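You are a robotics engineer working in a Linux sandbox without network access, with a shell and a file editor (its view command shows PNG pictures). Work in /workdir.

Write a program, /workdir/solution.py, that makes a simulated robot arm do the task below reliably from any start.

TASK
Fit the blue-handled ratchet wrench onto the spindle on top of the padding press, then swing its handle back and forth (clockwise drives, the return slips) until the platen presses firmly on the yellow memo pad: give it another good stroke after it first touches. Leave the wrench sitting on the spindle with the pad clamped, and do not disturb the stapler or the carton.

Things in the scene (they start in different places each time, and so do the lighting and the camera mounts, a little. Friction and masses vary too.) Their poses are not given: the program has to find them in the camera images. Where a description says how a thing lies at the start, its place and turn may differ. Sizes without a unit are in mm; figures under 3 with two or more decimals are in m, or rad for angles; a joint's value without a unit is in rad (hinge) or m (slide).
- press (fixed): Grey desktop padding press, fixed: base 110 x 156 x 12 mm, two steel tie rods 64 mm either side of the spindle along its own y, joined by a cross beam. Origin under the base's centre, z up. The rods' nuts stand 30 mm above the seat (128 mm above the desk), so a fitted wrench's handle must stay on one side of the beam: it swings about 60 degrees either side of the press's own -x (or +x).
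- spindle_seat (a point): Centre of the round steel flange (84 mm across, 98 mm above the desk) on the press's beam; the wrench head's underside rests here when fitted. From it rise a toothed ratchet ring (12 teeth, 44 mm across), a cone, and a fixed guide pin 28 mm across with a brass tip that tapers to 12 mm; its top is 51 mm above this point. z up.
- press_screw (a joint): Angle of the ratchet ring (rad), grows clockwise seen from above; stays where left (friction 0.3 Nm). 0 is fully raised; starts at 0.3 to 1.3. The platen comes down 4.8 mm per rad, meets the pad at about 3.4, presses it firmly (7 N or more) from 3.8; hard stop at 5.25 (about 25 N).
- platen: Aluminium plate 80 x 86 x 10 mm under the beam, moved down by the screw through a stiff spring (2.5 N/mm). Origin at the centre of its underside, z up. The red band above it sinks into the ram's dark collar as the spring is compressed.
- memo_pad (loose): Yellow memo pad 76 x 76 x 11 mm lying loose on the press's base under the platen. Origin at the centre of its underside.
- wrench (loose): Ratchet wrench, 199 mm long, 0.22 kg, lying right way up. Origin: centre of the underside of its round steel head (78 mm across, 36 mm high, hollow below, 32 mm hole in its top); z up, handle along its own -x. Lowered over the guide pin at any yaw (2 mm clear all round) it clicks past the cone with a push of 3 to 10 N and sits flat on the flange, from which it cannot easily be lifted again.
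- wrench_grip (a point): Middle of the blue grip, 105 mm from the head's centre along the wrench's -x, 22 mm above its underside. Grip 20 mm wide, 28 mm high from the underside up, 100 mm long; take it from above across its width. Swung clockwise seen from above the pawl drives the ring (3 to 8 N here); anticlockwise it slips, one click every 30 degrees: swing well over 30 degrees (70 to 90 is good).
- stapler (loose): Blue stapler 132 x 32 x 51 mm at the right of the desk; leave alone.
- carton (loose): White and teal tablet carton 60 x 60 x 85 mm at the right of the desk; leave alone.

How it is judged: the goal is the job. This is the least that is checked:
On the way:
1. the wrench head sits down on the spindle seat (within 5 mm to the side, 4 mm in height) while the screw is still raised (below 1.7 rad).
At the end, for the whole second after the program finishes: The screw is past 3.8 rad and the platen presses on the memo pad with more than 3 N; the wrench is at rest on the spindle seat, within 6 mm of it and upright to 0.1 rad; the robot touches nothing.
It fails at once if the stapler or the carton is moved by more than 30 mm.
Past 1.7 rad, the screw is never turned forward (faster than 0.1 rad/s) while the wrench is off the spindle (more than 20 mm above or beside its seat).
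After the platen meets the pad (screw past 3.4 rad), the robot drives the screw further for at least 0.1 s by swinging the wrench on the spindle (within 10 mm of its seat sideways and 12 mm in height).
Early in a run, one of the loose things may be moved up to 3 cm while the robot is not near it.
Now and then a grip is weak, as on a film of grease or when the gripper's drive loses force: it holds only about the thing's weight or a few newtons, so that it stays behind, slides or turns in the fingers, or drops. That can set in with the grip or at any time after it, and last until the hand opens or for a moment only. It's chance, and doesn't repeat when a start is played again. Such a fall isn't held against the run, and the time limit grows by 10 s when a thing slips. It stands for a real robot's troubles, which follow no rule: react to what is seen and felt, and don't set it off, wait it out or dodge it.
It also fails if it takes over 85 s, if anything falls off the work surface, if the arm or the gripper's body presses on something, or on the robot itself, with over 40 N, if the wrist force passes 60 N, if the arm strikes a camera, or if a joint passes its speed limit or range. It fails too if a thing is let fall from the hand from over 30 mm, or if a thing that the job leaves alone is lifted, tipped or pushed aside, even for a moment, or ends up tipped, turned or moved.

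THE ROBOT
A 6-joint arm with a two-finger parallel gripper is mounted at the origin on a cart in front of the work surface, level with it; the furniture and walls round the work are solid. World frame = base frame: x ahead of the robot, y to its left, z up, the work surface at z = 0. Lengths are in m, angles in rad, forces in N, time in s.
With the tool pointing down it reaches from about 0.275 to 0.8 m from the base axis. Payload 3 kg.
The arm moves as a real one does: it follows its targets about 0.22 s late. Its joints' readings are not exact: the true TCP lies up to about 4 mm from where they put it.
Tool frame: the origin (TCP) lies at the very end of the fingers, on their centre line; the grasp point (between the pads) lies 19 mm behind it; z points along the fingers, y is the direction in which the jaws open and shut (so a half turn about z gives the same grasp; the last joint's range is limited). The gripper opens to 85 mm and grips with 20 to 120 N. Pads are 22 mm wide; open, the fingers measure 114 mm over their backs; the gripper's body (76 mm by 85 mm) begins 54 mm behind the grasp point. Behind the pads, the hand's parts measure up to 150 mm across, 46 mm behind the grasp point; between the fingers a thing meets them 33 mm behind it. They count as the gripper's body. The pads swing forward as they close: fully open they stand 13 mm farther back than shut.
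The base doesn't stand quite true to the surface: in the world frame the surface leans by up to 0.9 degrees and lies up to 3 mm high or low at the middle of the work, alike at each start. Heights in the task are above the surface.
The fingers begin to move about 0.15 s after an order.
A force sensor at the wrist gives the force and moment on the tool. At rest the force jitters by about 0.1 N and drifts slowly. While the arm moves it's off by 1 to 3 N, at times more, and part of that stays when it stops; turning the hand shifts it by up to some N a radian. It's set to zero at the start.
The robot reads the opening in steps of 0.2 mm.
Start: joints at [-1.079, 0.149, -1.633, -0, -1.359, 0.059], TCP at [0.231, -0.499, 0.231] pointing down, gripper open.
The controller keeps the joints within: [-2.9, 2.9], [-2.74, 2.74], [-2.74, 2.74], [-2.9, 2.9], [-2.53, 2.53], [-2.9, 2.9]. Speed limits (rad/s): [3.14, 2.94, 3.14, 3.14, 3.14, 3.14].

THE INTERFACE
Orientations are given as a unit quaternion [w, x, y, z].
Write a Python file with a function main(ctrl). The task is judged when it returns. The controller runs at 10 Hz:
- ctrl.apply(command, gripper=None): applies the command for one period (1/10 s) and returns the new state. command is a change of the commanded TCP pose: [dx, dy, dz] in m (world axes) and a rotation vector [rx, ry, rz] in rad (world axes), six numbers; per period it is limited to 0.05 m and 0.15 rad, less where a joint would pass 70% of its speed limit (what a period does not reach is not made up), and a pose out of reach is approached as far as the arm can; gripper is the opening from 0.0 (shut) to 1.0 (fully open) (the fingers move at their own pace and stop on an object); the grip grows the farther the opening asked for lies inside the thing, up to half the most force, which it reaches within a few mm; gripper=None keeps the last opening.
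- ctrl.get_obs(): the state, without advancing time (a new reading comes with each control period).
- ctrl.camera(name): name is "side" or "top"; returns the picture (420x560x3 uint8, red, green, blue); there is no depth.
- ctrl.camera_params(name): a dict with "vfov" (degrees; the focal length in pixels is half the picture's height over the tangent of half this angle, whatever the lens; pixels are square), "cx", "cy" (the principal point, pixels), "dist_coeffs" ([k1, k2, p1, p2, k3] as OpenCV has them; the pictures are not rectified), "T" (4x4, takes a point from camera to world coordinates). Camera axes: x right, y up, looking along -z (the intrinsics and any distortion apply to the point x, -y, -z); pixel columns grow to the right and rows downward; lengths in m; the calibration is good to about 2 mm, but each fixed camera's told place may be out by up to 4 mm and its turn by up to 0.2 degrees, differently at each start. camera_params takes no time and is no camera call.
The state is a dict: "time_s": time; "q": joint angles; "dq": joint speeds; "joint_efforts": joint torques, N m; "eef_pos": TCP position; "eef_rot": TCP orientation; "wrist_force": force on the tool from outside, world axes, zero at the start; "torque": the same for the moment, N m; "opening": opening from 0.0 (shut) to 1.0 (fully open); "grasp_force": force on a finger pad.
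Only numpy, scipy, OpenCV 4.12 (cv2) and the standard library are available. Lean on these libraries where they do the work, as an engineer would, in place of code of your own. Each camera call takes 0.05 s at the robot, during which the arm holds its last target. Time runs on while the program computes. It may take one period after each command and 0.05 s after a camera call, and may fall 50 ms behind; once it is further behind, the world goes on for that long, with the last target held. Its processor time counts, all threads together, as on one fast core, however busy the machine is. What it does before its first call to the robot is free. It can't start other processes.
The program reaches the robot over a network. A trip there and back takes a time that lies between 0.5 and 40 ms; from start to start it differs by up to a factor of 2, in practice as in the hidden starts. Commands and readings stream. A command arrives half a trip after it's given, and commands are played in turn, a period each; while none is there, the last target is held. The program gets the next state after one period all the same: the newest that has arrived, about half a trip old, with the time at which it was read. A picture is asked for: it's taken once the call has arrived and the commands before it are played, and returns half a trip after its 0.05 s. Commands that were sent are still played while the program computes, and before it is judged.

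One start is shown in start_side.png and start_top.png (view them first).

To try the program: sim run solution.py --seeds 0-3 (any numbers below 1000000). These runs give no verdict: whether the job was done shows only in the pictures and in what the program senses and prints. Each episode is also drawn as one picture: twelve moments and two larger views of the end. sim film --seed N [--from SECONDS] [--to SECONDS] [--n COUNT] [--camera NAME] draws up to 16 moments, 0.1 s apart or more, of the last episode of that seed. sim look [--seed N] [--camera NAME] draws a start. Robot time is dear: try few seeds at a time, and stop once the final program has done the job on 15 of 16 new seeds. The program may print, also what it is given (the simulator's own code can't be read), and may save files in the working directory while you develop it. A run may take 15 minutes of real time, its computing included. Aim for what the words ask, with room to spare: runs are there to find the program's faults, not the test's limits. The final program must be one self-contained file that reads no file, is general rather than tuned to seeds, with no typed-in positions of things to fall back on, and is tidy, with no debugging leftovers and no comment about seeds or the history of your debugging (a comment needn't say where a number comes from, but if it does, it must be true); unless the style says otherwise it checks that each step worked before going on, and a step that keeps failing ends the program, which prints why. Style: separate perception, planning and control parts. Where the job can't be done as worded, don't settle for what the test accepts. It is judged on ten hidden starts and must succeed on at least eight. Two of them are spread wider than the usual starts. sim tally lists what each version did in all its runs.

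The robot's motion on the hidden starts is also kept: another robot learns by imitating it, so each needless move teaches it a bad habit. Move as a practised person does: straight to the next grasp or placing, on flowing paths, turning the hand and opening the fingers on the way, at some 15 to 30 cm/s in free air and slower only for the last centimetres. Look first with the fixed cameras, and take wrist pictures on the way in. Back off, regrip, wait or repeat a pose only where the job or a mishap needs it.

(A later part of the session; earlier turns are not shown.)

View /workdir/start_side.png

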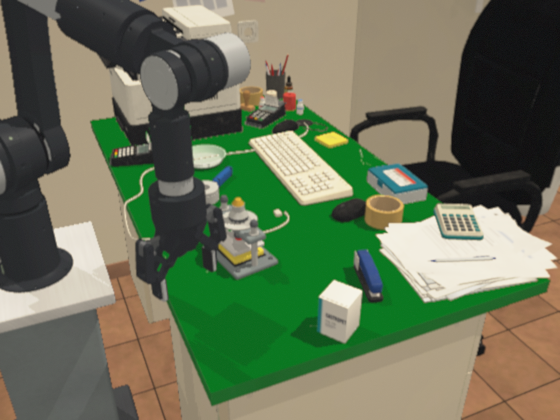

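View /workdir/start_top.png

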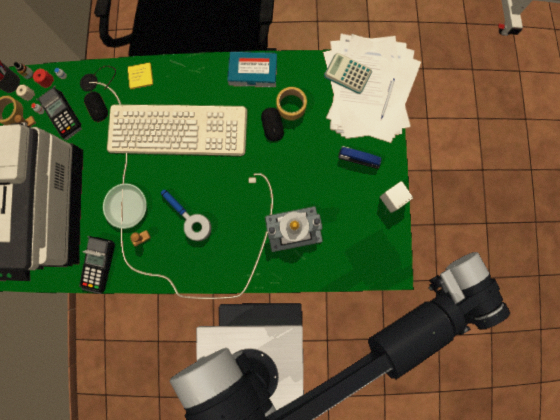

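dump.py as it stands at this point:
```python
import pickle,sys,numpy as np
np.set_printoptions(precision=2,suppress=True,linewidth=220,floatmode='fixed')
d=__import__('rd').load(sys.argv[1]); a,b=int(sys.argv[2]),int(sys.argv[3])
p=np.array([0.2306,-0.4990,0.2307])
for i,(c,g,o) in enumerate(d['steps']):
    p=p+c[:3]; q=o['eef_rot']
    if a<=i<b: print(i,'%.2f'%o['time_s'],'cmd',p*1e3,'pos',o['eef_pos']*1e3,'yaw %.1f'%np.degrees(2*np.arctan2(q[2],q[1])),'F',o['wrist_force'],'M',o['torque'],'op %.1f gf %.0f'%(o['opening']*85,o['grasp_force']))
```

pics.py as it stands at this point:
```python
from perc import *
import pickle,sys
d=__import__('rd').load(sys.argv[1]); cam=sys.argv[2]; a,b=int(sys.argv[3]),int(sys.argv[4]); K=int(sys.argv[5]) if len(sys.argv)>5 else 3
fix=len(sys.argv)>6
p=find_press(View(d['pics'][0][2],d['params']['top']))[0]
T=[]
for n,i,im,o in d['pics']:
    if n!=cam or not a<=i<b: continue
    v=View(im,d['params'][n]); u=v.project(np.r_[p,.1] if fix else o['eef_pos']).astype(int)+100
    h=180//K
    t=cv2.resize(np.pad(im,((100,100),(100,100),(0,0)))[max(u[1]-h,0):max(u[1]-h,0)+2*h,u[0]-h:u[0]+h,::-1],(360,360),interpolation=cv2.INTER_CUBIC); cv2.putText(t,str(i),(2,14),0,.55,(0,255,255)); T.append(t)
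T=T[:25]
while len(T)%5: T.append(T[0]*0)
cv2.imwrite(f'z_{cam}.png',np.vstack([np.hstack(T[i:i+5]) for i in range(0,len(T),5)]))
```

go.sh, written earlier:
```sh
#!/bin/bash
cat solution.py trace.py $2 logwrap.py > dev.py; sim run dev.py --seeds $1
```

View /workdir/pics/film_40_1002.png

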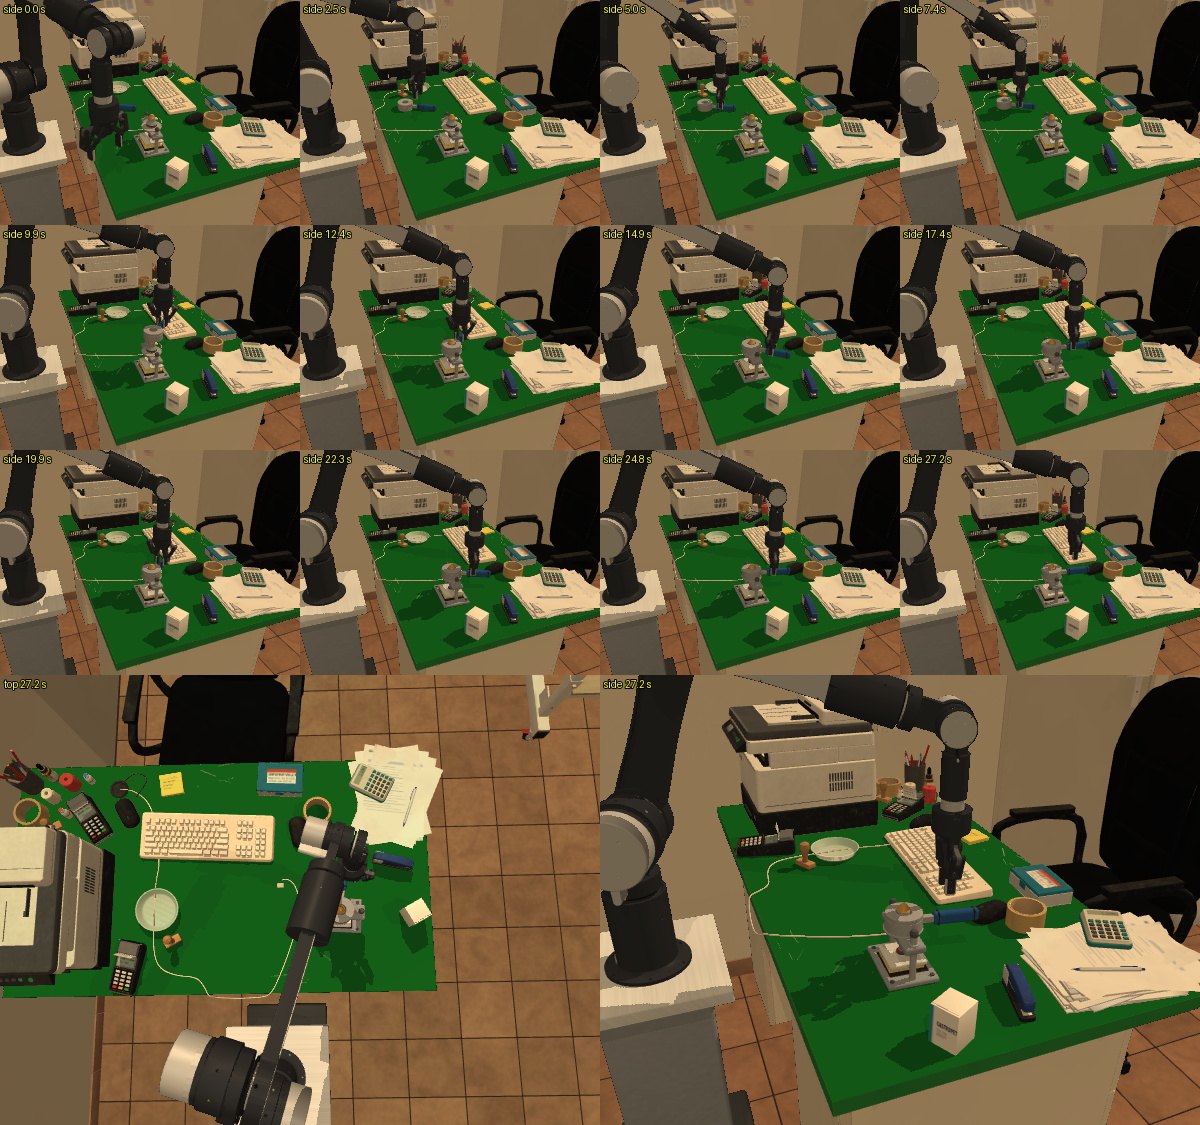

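```bash
cd /workdir && sim run solution.py --seeds 1004-1009 | grep -v drawn
```

```text
seed 1004: ran (24.53 s, 0.11 s of it while the program computed)
  peaks (forces smoothed over 0.04 s; joint_speed as a share of its limit): {'wrist_N': 17.73, 'joint_speed': 0.37}
  printed:
    Done: the screw is about 1.3 rad past the platen's first touch.
seed 1005: ran (23.87 s, 0.07 s of it while the program computed)
  peaks (forces smoothed over 0.04 s; joint_speed as a share of its limit): {'wrist_N': 16.58, 'joint_speed': 0.37}
  printed:
    Done: the screw is about 1.2 rad past the platen's first touch.
seed 1006: ran (25.15 s, 0.13 s of it while the program computed)
  peaks (forces smoothed over 0.04 s; joint_speed as a share of its limit): {'wrist_N': 17.78, 'joint_speed': 0.38}
  printed:
    Done: the screw is about 1.2 rad past the platen's first touch.
seed 1007: ran (54.25 s, 0.13 s of it while the program computed)
  peaks (forces smoothed over 0.04 s; joint_speed as a share of its limit): {'wrist_N': 22.73, 'joint_speed': 0.49}
  printed:
    Mishap: the pawl does not catch.
    Mishap: the wrench does not sit flat on the seat.
    Mishap: the wrench does not sit flat on the seat.
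    Mishap: the wrench does not sit flat on the seat.
    Mishap: the wrench does not sit flat on the seat.
    Stopped: the job went wrong 5 times.
seed 1008: ran (25.02 s, 0.06 s of it while the program computed)
  peaks (forces smoothed over 0.04 s; joint_speed as a share of its limit): {'wrist_N': 20.61, 'joint_speed': 0.51}
  printed:
    Done: the screw is about 1.2 rad past the platen's first touch.
seed 1009: ran (26.12 s, 0.08 s of it while the program computed)
  peaks (forces smoothed over 0.04 s; joint_speed as a share of its limit): {'wrist_N': 20.96, 'joint_speed': 0.51}
  printed:
    Done: the screw is about 1.3 rad past the platen's first touch.
6 run
```

```bash
cd /workdir && ls -t pics | head -8; cp $(ls pics/film_*_1007.png) z1.png; sim film --seed 1007 --from 7 --to 19 --n 16 --camera side
```

View /workdir/z1.png

```text
film_46_1009.png
film_46_1008.png
film_46_1007.png
film_46_1006.png
film_46_1005.png
film_46_1004.png
film_40_1003.png
film_40_1002.png
picture: /workdir/pics/part_8_1007.png
```

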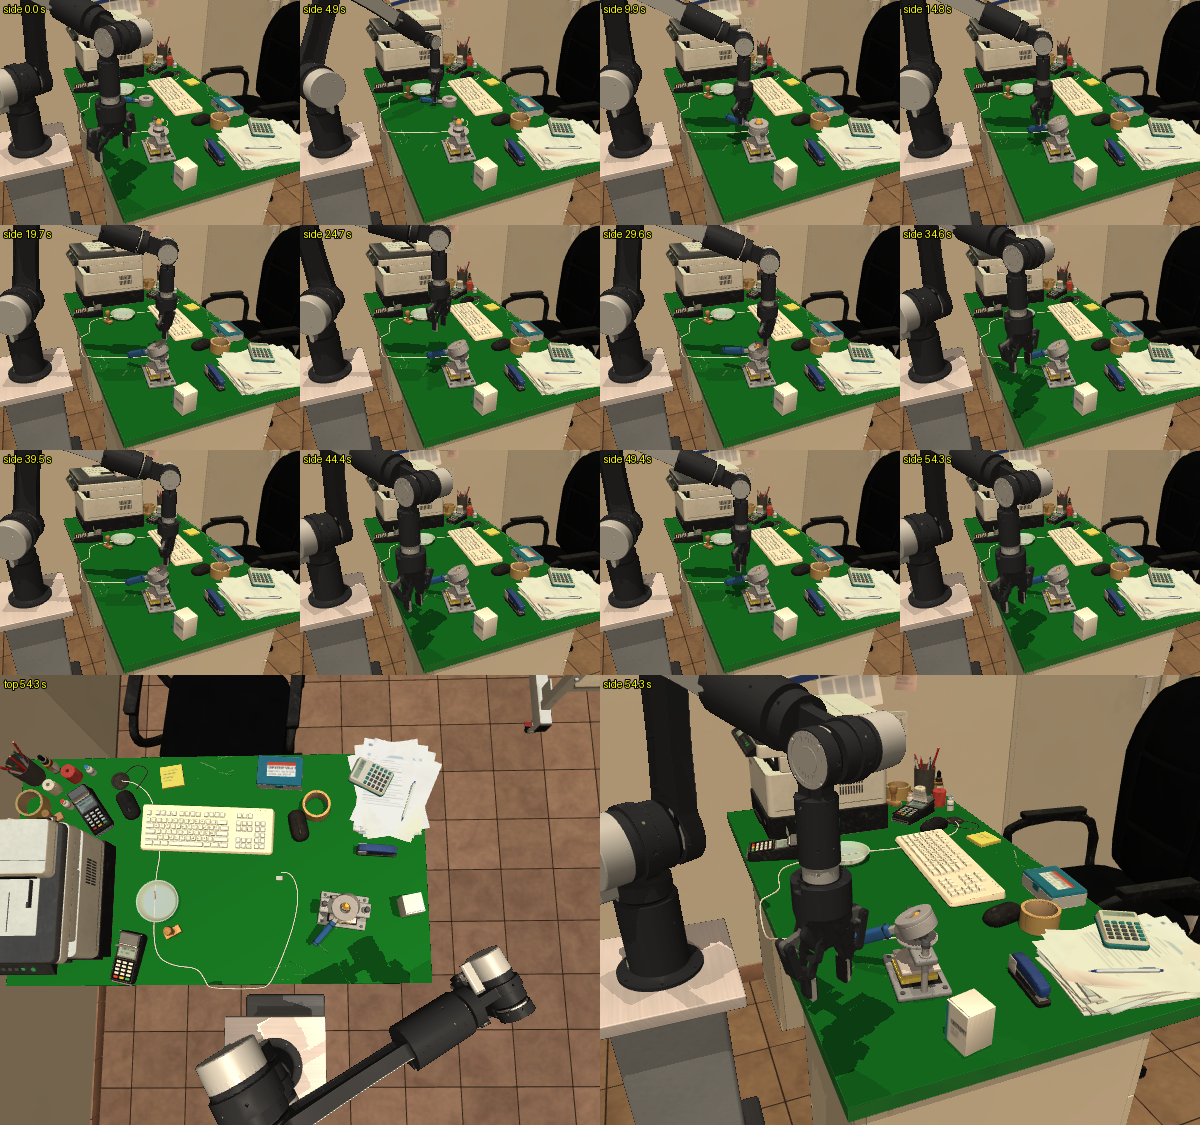

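```bash
cd /workdir && echo "
MAX_TRIES=2
def _fa(s,_f=Job.find_again,n=[0]):
    n[0]+=1
    if n[0]>1: raise Failure('dev stop')
    return _f(s)
Job.find_again=_fa" > h.py; ./go.sh 1007 h.py | cut -c1-170
```

View /workdir/pics/part_8_1007.png

```text
seed 1007: ran (24.55 s, 0.11 s of it while the program computed)
  peaks (forces smoothed over 0.04 s; joint_speed as a share of its limit): {'wrist_N': 23.57, 'joint_speed': 0.49}
  printed:
    log /workdir/data/r27733_26158.pkl
    [0 0.1s] find_press Press(xy=array([ 0.4834, -0.2248]), yaw=np.float64(-0.15229616926331085))
    [0 0.1s] find_wrench (Wrench(xy=array([0.5902, 0.1849]), heading=np.float64(2.5760971243425645)), [0.78])
    [0 0.2s] plan_job (array([-0.5655,  3.1416,  2.9893,  2.1864, -0.9551]), np.float64(0.08))
    [22 2.5s] track_wrench ('top', array([ 0.0143, -0.0113]), [0.76])
    [28 3.2s] track_wrench ('side', array([0., 0.]), [0.62])
    [32 3.6s] track_wrench ('side', array([0., 0.]), [0.62])
    [59 6.4s] hangs_down (False, [0.49])
    [69 7.6s] head_error ((array([-0.0014,  0.0005,  0.0013]), np.float32(0.47343287)), [0.48, 0.38])
    [96 10.4s] sits_flat (np.True_, [0.5, 0.23, 0.08, 0.13])
    [96 10.4s] seat gap -0.0066 off [-0.0019 -0.0001] grasp [ 0.537   0.2165  0.011  -0.5655  0.    ]
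    [134 14.2s] start 0.80 driven 0.00
    [134 14.2s] Mishap: the pawl does not catch.
    [162 17.2s] sits_flat (np.False_, [0.21, 0.27, 0.41, 0.38])
    [222 23.2s] sits_flat (np.False_, [0.19, 0.26, 0.39, 0.4])
    [222 23.2s] Mishap: the wrench does not sit flat on the seat.
    [222 23.2s] Stopped: dev stop.
seed 1007 drawn, picture: /workdir/pics/film_47_1007.png
1 run
```

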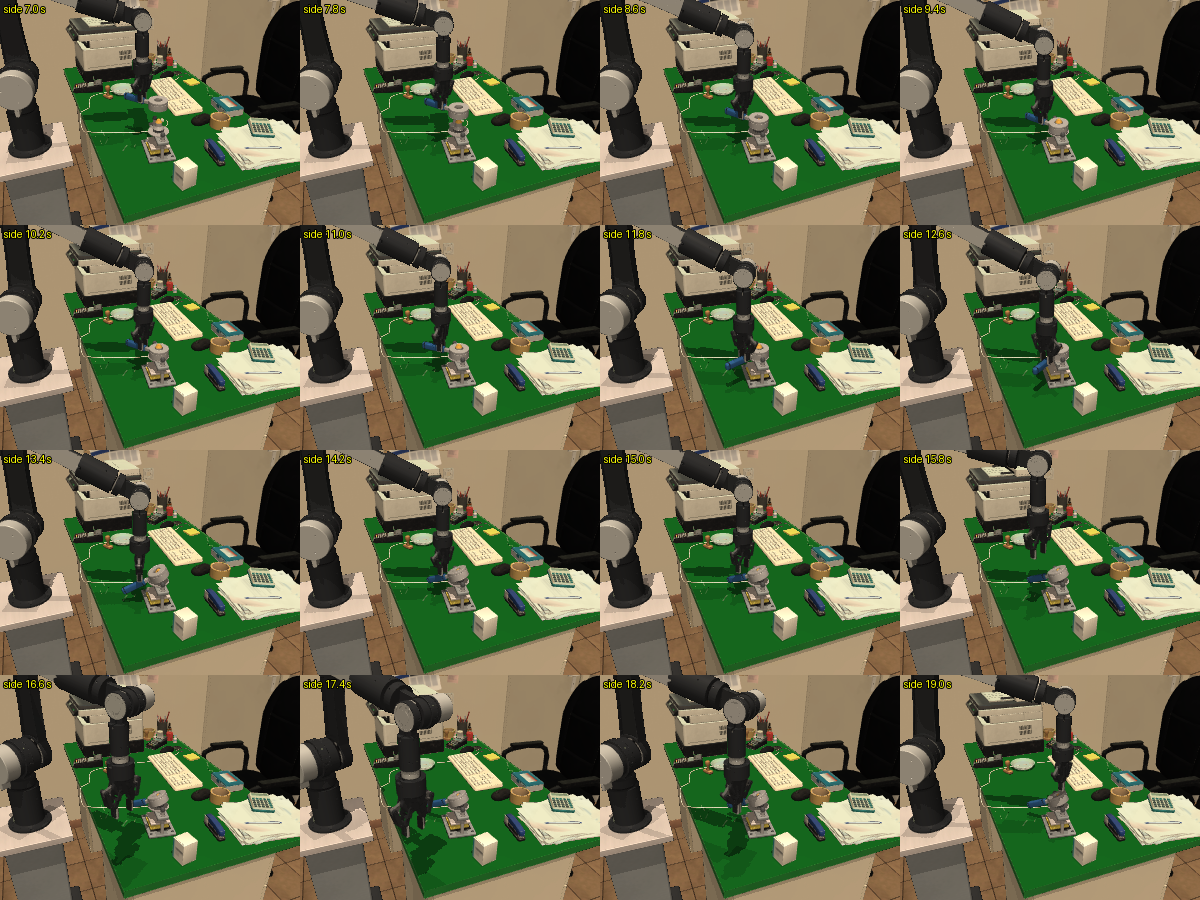

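```bash
cd /workdir && python dump.py r27733 74 116 | cut -c1-150; echo; python dump.py r27733 178 204 | cut -c1-150; echo; python dump.py r26998 140 165 | cut -c1-150;  python pics.py r27733 side 60 230 4 fix
```

View /workdir/z_side.png

```text
74 8.22 cmd [ 438.66 -160.10  141.90] pos [ 438.65 -160.34  163.07] yaw -54.7 F [-0.41 -0.75 -2.89] M [ 0.06  0.05 -0.02] op 18.5 gf 61
75 8.32 cmd [ 438.66 -160.10  135.44] pos [ 438.51 -160.30  154.01] yaw -54.7 F [ 0.46  0.33 -2.98] M [0.06 0.05 0.02] op 18.5 gf 61
76 8.43 cmd [ 438.66 -160.10  132.44] pos [ 438.50 -160.32  145.66] yaw -54.7 F [ 0.63 -0.02 -2.71] M [ 0.06  0.03 -0.00] op 18.5 gf 61
77 8.53 cmd [ 438.66 -160.10  129.44] pos [ 438.47 -160.31  139.23] yaw -54.7 F [-0.17  0.00 -3.16] M [ 0.06  0.05 -0.00] op 18.5 gf 61
78 8.62 cmd [ 438.66 -160.10  126.44] pos [ 438.58 -160.36  134.87] yaw -54.7 F [ 0.47 -0.64 -2.98] M [ 0.07  0.04 -0.00] op 18.5 gf 61
79 8.72 cmd [ 438.66 -160.10  123.44] pos [ 438.77 -160.40  131.46] yaw -54.7 F [ 0.12 -0.29 -2.51] M [ 0.06  0.03 -0.01] op 18.5 gf 61
80 8.82 cmd [ 438.66 -160.10  120.44] pos [ 438.84 -160.42  128.29] yaw -54.7 F [-0.20  0.04 -2.99] M [ 0.06  0.03 -0.01] op 18.5 gf 61
81 8.93 cmd [ 438.66 -160.10  117.44] pos [ 439.17 -160.57  125.36] yaw -54.7 F [ 0.26 -0.78 -1.63] M [-0.22 -0.14 -0.02] op 18.5 gf 61
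82 9.03 cmd [ 438.66 -160.10  114.78] pos [ 439.19 -160.59  122.37] yaw -54.7 F [ 0.64 -1.34 -0.68] M [-0.26 -0.18 -0.01] op 18.5 gf 61
83 9.12 cmd [ 438.66 -160.10  112.75] pos [ 439.06 -160.55  119.32] yaw -54.7 F [ 0.86 -1.04 -0.94] M [-0.29 -0.18 -0.02] op 18.5 gf 61
84 9.22 cmd [ 438.66 -160.10  111.30] pos [ 438.85 -160.47  116.52] yaw -54.7 F [ 0.87 -1.49 -3.03] M [-0.16 -0.12 -0.00] op 18.5 gf 61
85 9.32 cmd [ 438.66 -160.10  110.30] pos [ 438.61 -160.42  114.16] yaw -54.7 F [ 0.31 -1.58 -2.03] M [-0.20 -0.13 -0.02] op 18.5 gf 61
86 9.43 cmd [ 438.66 -160.10  109.30] pos [ 438.63 -160.43  112.55] yaw -54.7 F [ 0.59 -1.43 -2.25] M [-0.19 -0.12 -0.03] op 18.5 gf 61
87 9.53 cmd [ 438.66 -160.10  108.30] pos [ 438.71 -160.47  111.37] yaw -54.7 F [ 0.40 -1.27 -2.44] M [-0.19 -0.11 -0.02] op 18.5 gf 61
88 9.62 cmd [ 438.66 -160.10  107.30] pos [ 438.76 -160.48  110.32] yaw -54.7 F [ 1.09 -1.36 -2.54] M [-0.18 -0.13 -0.00] op 18.5 gf 61
89 9.72 cmd [ 438.66 -160.10  106.30] pos [ 438.84 -160.52  109.38] yaw -54.7 F [ 0.21 -0.76 -0.40] M [-0.30 -0.18 -0.02] op 18.5 gf 61
90 9.82 cmd [ 438.66 -160.10  105.30] pos [ 439.07 -160.59  108.62] yaw -54.7 F [-0.61 -0.72  2.14] M [-0.43 -0.24 -0.05] op 18.5 gf 61
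91 9.93 cmd [ 438.66 -160.10  104.51] pos [ 439.25 -160.64  108.14] yaw -54.7 F [-3.16  1.22 16.48] M [-0.18  0.11 -0.07] op 18.5 gf 63
92 10.03 cmd [ 438.66 -160.10  109.08] pos [ 439.28 -160.64  108.01] yaw -54.7 F [-3.83  2.45 20.58] M [-0.06  0.17 -0.05] op 18.5 gf 64
93 10.12 cmd [ 438.66 -160.10  109.08] pos [ 439.30 -160.63  107.79] yaw -54.7 F [-0.38 -0.46 -0.49] M [ 0.03  0.06 -0.01] op 21.0 gf 0
94 10.22 cmd [ 439.26 -160.57  109.08] pos [ 439.14 -160.60  107.66] yaw -54.7 F [-0.36 -0.19 -0.34] M [-0.02  0.01 -0.02] op 24.9 gf 0
95 10.32 cmd [ 439.26 -160.57  109.08] pos [ 438.20 -160.33  106.87] yaw -54.7 F [ 0.48 -0.26 -0.03] M [-0.00 -0.02 -0.01] op 24.9 gf 0
96 10.50 cmd [ 438.83 -160.88  109.09] pos [ 437.24 -161.10  106.24] yaw -55.1 F [ 0.15 -0.56  0.01] M [-0.02 -0.02  0.00] op 24.9 gf 0
97 10.60 cmd [ 436.16 -162.88  109.20] pos [ 437.68 -162.45  107.97] yaw -55.0 F [0.12 0.41 0.25] M [-0.01 -0.01  0.00] op 24.9 gf 0
98 10.70 cmd [ 430.63 -167.65  109.43] pos [ 437.52 -162.83  108.88] yaw -54.1 F [ 0.78  0.10 -0.81] M [-0.01 -0.07  0.00] op 24.9 gf 0
99 10.80 cmd [ 423.74 -175.05  109.75] pos [ 435.99 -162.58  109.20] yaw -51.2 F [ 0.62 -0.18  0.01] M [ 0.01 -0.08 -0.01] op 24.9 gf 0
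100 10.90 cmd [ 417.58 -183.72  110.09] pos [ 432.43 -164.47  109.36] yaw -46.4 F [ 1.28  0.77 -0.90] M [ 0.02 -0.13 -0.02] op 24.9 gf 0
101 11.00 cmd [ 412.65 -193.14  110.42] pos [ 427.22 -170.15  109.66] yaw -40.2 F [-0.30  0.24 -0.75] M [ 0.03 -0.07  0.00] op 24.9 gf 0
102 11.10 cmd [ 409.02 -203.14  110.76] pos [ 421.84 -177.85  110.00] yaw -33.2 F [-0.15 -0.31 -1.04] M [ 0.19  0.01 -0.01] op 24.9 gf 0
103 11.20 cmd [ 406.78 -213.54  111.10] pos [ 417.16 -186.69  110.35] yaw -25.8 F [-1.21  2.46 -0.62] M [ 0.56  0.16 -0.00] op 24.9 gf 1
104 11.30 cmd [ 405.95 -224.14  111.43] pos [ 412.87 -196.16  110.43] yaw -18.2 F [-0.10  0.42 -0.64] M [ 0.01 -0.02 -0.01] op 24.9 gf 0
105 11.40 cmd [ 406.56 -234.76  111.77] pos [ 408.53 -205.52  110.56] yaw -10.6 F [-0.16 -0.18 -1.36] M [ 0.06 -0.06 -0.01] op 24.9 gf 0
106 11.50 cmd [ 408.60 -245.20  112.10] pos [ 407.14 -215.73  111.58] yaw -2.9 F [0.17 0.63 0.33] M [ 0.13  0.08 -0.00] op 24.9 gf 0
107 11.60 cmd [ 412.02 -255.27  112.44] pos [ 407.84 -226.36  112.18] yaw 4.9 F [-0.28  0.62 -1.33] M [ 0.11  0.04 -0.01] op 24.9 gf 0
108 11.70 cmd [ 416.40 -264.18  112.75] pos [ 410.06 -237.01  112.74] yaw 12.6 F [-0.68 -0.03  0.04] M [-0.01  0.00 -0.01] op 24.9 gf 0
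109 11.80 cmd [ 420.09 -270.00  112.97] pos [ 413.18 -247.06  113.19] yaw 20.1 F [ 0.59  0.67 -2.58] M [ 0.05  0.06 -0.01] op 24.9 gf 0
110 11.90 cmd [ 421.82 -272.39  113.07] pos [ 416.53 -255.61  113.44] yaw 26.8 F [ 0.26  0.16 -0.14] M [ 0.07  0.01 -0.03] op 24.9 gf 0
111 12.00 cmd [ 422.05 -272.69  113.08] pos [ 419.60 -261.93  113.46] yaw 31.8 F [-0.37  1.30 -0.56] M [ 0.18  0.14 -0.03] op 24.9 gf 1
112 12.10 cmd [ 421.79 -272.35  113.08] pos [ 421.54 -265.51  113.41] yaw 34.8 F [0.29 0.80 0.68] M [ 0.13 -0.04 -0.03] op 24.9 gf 0
113 12.20 cmd [ 420.20 -270.15  113.08] pos [ 422.55 -267.48  113.58] yaw 36.2 F [ 0.82 -0.31  0.08] M [ 0.01 -0.00 -0.03] op 24.9 gf 0
114 12.30 cmd [ 416.97 -265.15  112.72] pos [ 422.01 -268.54  113.81] yaw 36.3 F [ 0.38 -0.27  0.31] M [ 0.01 -0.02 -0.02] op 24.9 gf 0
115 12.40 cmd [ 413.15 -257.85  110.34] pos [ 421.55 -268.97  113.84] yaw 34.4 F [-0.73  0.08  0.05] M [ 0.02  0.04 -0.02] op 24.9 gf 0

178 18.86 cmd [ 493.35 -241.69  184.47] pos [ 462.06 -269.56  190.21] yaw -51.7 F [0.24 0.15 1.47] M [ 0.02 -0.04  0.01] op 0.0 gf 0
179 18.96 cmd [ 496.05 -239.04  184.00] pos [ 475.23 -256.32  187.78] yaw -50.9 F [-0.74  0.06  1.16] M [ 0.04 -0.03  0.00] op 0.0 gf 0
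180 19.06 cmd [ 496.38 -238.72  183.94] pos [ 485.05 -247.66  186.22] yaw -50.4 F [ 0.36  0.02 -0.29] M [ 0.02 -0.03 -0.00] op 0.0 gf 0
181 19.16 cmd [ 496.38 -238.72  183.94] pos [ 490.99 -242.97  185.29] yaw -50.1 F [ 1.08 -0.51 -0.27] M [ 0.01 -0.02 -0.02] op 0.0 gf 0
182 19.26 cmd [ 496.38 -238.72  183.94] pos [ 493.72 -240.85  184.80] yaw -50.0 F [ 0.17 -0.16 -0.41] M [ 0.02 -0.02 -0.00] op 0.0 gf 0
183 19.36 cmd [ 496.38 -238.72  180.94] pos [ 494.95 -240.07  184.66] yaw -50.0 F [ 0.28 -0.02  0.62] M [ 0.02 -0.03 -0.01] op 0.0 gf 0
184 19.46 cmd [ 496.38 -238.72  177.94] pos [ 495.73 -239.85  184.09] yaw -50.0 F [-0.43 -0.03  0.80] M [-0.01 -0.03  0.00] op 0.0 gf 0
185 19.56 cmd [ 496.38 -238.72  174.94] pos [ 496.89 -240.10  183.02] yaw -50.0 F [ 0.04 -0.63  0.42] M [ 0.01 -0.01  0.00] op 0.0 gf 0
186 19.66 cmd [ 496.38 -238.72  171.94] pos [ 498.23 -240.45  181.64] yaw -49.9 F [0.30 0.19 0.07] M [ 0.00 -0.01  0.01] op 0.0 gf 0
187 19.76 cmd [ 496.38 -238.72  168.94] pos [ 499.15 -240.73  179.63] yaw -49.9 F [-0.25 -0.39  1.05] M [-0.00 -0.03 -0.01] op 0.0 gf 0
188 19.86 cmd [ 496.38 -238.72  165.94] pos [ 498.15 -240.24  175.54] yaw -49.9 F [ 0.67 -0.10 -0.36] M [ 0.01 -0.00  0.01] op 0.0 gf 0
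189 19.96 cmd [ 497.16 -239.65  162.94] pos [ 497.22 -239.81  171.47] yaw -49.9 F [ 0.29 -0.12 -0.59] M [ 0.01 -0.02 -0.00] op 0.0 gf 0
190 20.06 cmd [ 498.34 -241.05  159.94] pos [ 497.09 -239.76  168.09] yaw -49.9 F [ 0.32 -0.30  0.09] M [ 0.01 -0.00 -0.02] op 0.0 gf 0
191 20.16 cmd [ 499.51 -242.45  156.94] pos [ 497.78 -240.08  165.00] yaw -49.9 F [ 0.76 -1.64  2.50] M [-0.19 -0.18 -0.01] op 0.0 gf 1
192 20.26 cmd [ 500.69 -243.85  153.94] pos [ 499.40 -240.82  161.94] yaw -49.9 F [ 3.51 -4.94  7.18] M [-0.99 -0.79 -0.01] op -0.0 gf 4
193 20.36 cmd [ 501.86 -245.24  150.94] pos [ 501.20 -241.64  158.74] yaw -49.9 F [  7.92 -10.37  12.64] M [-2.03 -1.56 -0.01] op -0.0 gf 6
194 20.46 cmd [ 503.02 -246.63  147.97] pos [ 503.14 -242.50  155.70] yaw -49.8 F [  9.84 -14.20  17.10] M [-2.76 -1.95  0.00] op -0.0 gf 8
195 20.56 cmd [ 503.13 -242.45  155.64] pos [ 504.30 -242.81  152.71] yaw -49.7 F [ 9.80 -8.43 12.98] M [-1.77 -1.88 -0.01] op -0.0 gf 7
196 20.66 cmd [ 503.13 -242.45  156.22] pos [ 504.38 -242.82  151.25] yaw -49.7 F [ 0.24 -1.03  1.16] M [-0.11 -0.05  0.00] op 0.0 gf 0
197 20.76 cmd [ 503.13 -242.45  159.61] pos [ 503.24 -242.30  151.17] yaw -49.7 F [ 1.51 -0.72  1.17] M [-0.16 -0.26 -0.00] op 0.0 gf 1
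198 20.86 cmd [ 503.13 -242.45  166.07] pos [ 501.23 -241.48  151.56] yaw -49.7 F [ 0.68 -0.30  0.92] M [-0.09 -0.13 -0.01] op 0.0 gf 0
199 20.96 cmd [ 503.13 -242.45  173.09] pos [ 501.26 -241.01  154.22] yaw -49.7 F [ 0.73 -0.42 -0.51] M [-0.01 -0.01 -0.02] op 0.0 gf 0
200 21.06 cmd [ 503.13 -242.45  177.63] pos [ 502.06 -241.22  160.74] yaw -49.7 F [ 0.04 -0.64  0.17] M [-0.00  0.00  0.00] op 0.0 gf 0
201 21.16 cmd [ 503.13 -242.45  178.92] pos [ 503.03 -241.63  168.81] yaw -49.7 F [-0.01 -0.68  0.93] M [-0.00 -0.01 -0.01] op 0.0 gf 0
202 21.26 cmd [ 503.13 -242.45  178.94] pos [ 503.59 -241.84  174.72] yaw -49.7 F [-0.72  0.55  0.71] M [-0.01 -0.01 -0.01] op 0.0 gf 0
203 21.36 cmd [ 502.62 -241.87  179.28] pos [ 503.66 -241.90  177.53] yaw -49.7 F [-0.12  0.03  0.53] M [ 0.00 -0.01 -0.00] op 0.0 gf 0

140 15.17 cmd [ 531.51 -138.48  126.28] pos [ 531.36 -139.36  135.11] yaw 36.4 F [-0.88  0.65 -2.68] M [ 0.05 -0.07  0.00] op 18.5 gf 61
141 15.27 cmd [ 531.51 -138.48  123.28] pos [ 531.51 -139.39  131.65] yaw 36.4 F [-0.10 -0.31 -2.21] M [ 0.06 -0.07  0.02] op 18.5 gf 61
142 15.37 cmd [ 531.51 -138.48  120.28] pos [ 531.56 -139.38  128.46] yaw 36.5 F [-0.33 -0.47 -2.07] M [-0.06  0.04  0.01] op 18.5 gf 61
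143 15.47 cmd [ 531.51 -138.48  117.28] pos [ 531.42 -139.42  125.40] yaw 36.4 F [-0.74 -0.68 -0.05] M [-0.33  0.27  0.04] op 18.5 gf 61
144 15.57 cmd [ 531.51 -138.48  114.58] pos [ 531.47 -139.44  122.36] yaw 36.4 F [-1.22 -0.54 -0.61] M [-0.17  0.31 -0.02] op 18.5 gf 61
145 15.67 cmd [ 531.51 -138.48  112.49] pos [ 531.34 -139.41  119.21] yaw 36.4 F [-1.73 -0.87  0.60] M [-0.19  0.37 -0.03] op 18.5 gf 61
146 15.77 cmd [ 531.51 -138.48  111.16] pos [ 531.36 -139.42  116.31] yaw 36.4 F [-1.36 -0.84 -2.70] M [-0.18  0.13  0.04] op 18.5 gf 61
147 15.87 cmd [ 531.51 -138.48  110.16] pos [ 531.29 -139.43  114.07] yaw 36.5 F [-1.37 -1.40 -2.37] M [-0.18  0.12  0.05] op 18.5 gf 61
148 15.97 cmd [ 531.51 -138.48  109.16] pos [ 531.34 -139.45  112.51] yaw 36.5 F [-1.29 -0.88 -1.94] M [-0.15  0.14  0.05] op 18.5 gf 61
149 16.07 cmd [ 531.51 -138.48  108.16] pos [ 531.28 -139.42  111.28] yaw 36.5 F [-1.38  0.19 -1.96] M [ 0.11  0.19 -0.08] op 18.5 gf 61
150 16.17 cmd [ 531.51 -138.48  107.16] pos [ 531.38 -139.43  110.36] yaw 36.5 F [-1.25  1.04  0.70] M [ 0.04  0.40 -0.15] op 18.5 gf 61
151 16.27 cmd [ 531.51 -138.48  106.22] pos [ 531.55 -139.47  109.61] yaw 36.4 F [-1.38  1.36  3.54] M [-0.09  0.61 -0.19] op 18.5 gf 61
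152 16.37 cmd [ 531.51 -138.48  105.58] pos [ 531.67 -139.50  109.26] yaw 36.4 F [-3.00  2.66 14.15] M [ 0.08  1.09 -0.21] op 18.5 gf 63
153 16.47 cmd [ 531.51 -138.48  110.22] pos [ 531.84 -139.54  109.07] yaw 36.4 F [-4.25  2.72 17.84] M [ 0.06  1.45 -0.26] op 18.5 gf 63
154 16.57 cmd [ 531.51 -138.48  110.22] pos [ 531.92 -139.56  108.99] yaw 36.5 F [0.50 0.10 3.63] M [-0.11  0.08  0.00] op 19.9 gf 5
155 16.67 cmd [ 531.61 -139.38  110.22] pos [ 532.05 -139.57  108.86] yaw 36.5 F [0.23 0.09 0.32] M [-0.00 -0.04 -0.00] op 24.9 gf 0
156 16.77 cmd [ 531.61 -139.38  110.22] pos [ 532.05 -139.33  108.76] yaw 36.5 F [ 0.25 -0.59  1.04] M [-0.09 -0.01 -0.01] op 24.9 gf 0
157 16.96 cmd [ 531.88 -139.74  110.44] pos [ 529.44 -138.19  107.76] yaw 36.4 F [-0.00  0.06  0.18] M [0.00 0.01 0.01] op 24.9 gf 0
158 17.06 cmd [ 533.49 -142.03  111.82] pos [ 530.74 -138.86  109.18] yaw 36.4 F [-0.07 -0.56  0.35] M [ 0.00 -0.01  0.01] op 24.9 gf 0
159 17.16 cmd [ 536.74 -147.22  113.87] pos [ 531.80 -139.53  110.40] yaw 35.8 F [-0.37 -0.39 -0.46] M [-0.01  0.00  0.02] op 24.9 gf 0
160 17.26 cmd [ 540.58 -154.78  111.48] pos [ 533.90 -140.20  111.93] yaw 34.0 F [-0.22 -0.18 -0.29] M [ 0.01 -0.01  0.00] op 24.9 gf 0
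161 17.36 cmd [ 543.74 -163.13  108.96] pos [ 537.29 -141.96  112.87] yaw 30.8 F [-0.23  0.26 -0.37] M [0.04 0.03 0.00] op 24.9 gf 0
162 17.46 cmd [ 545.96 -171.77  106.45] pos [ 540.87 -147.32  112.12] yaw 26.0 F [-1.29  0.00  1.11] M [0.05 0.01 0.01] op 24.9 gf 0
163 17.56 cmd [ 547.23 -180.60  106.58] pos [ 543.77 -154.51  110.21] yaw 20.3 F [-0.12  1.42  0.53] M [0.07 0.01 0.02] op 24.9 gf 0
164 17.66 cmd [ 547.52 -189.52  106.98] pos [ 546.03 -162.58  108.31] yaw 14.3 F [-1.28  0.06 -0.10] M [ 0.07 -0.01 -0.00] op 24.9 gf 0
```

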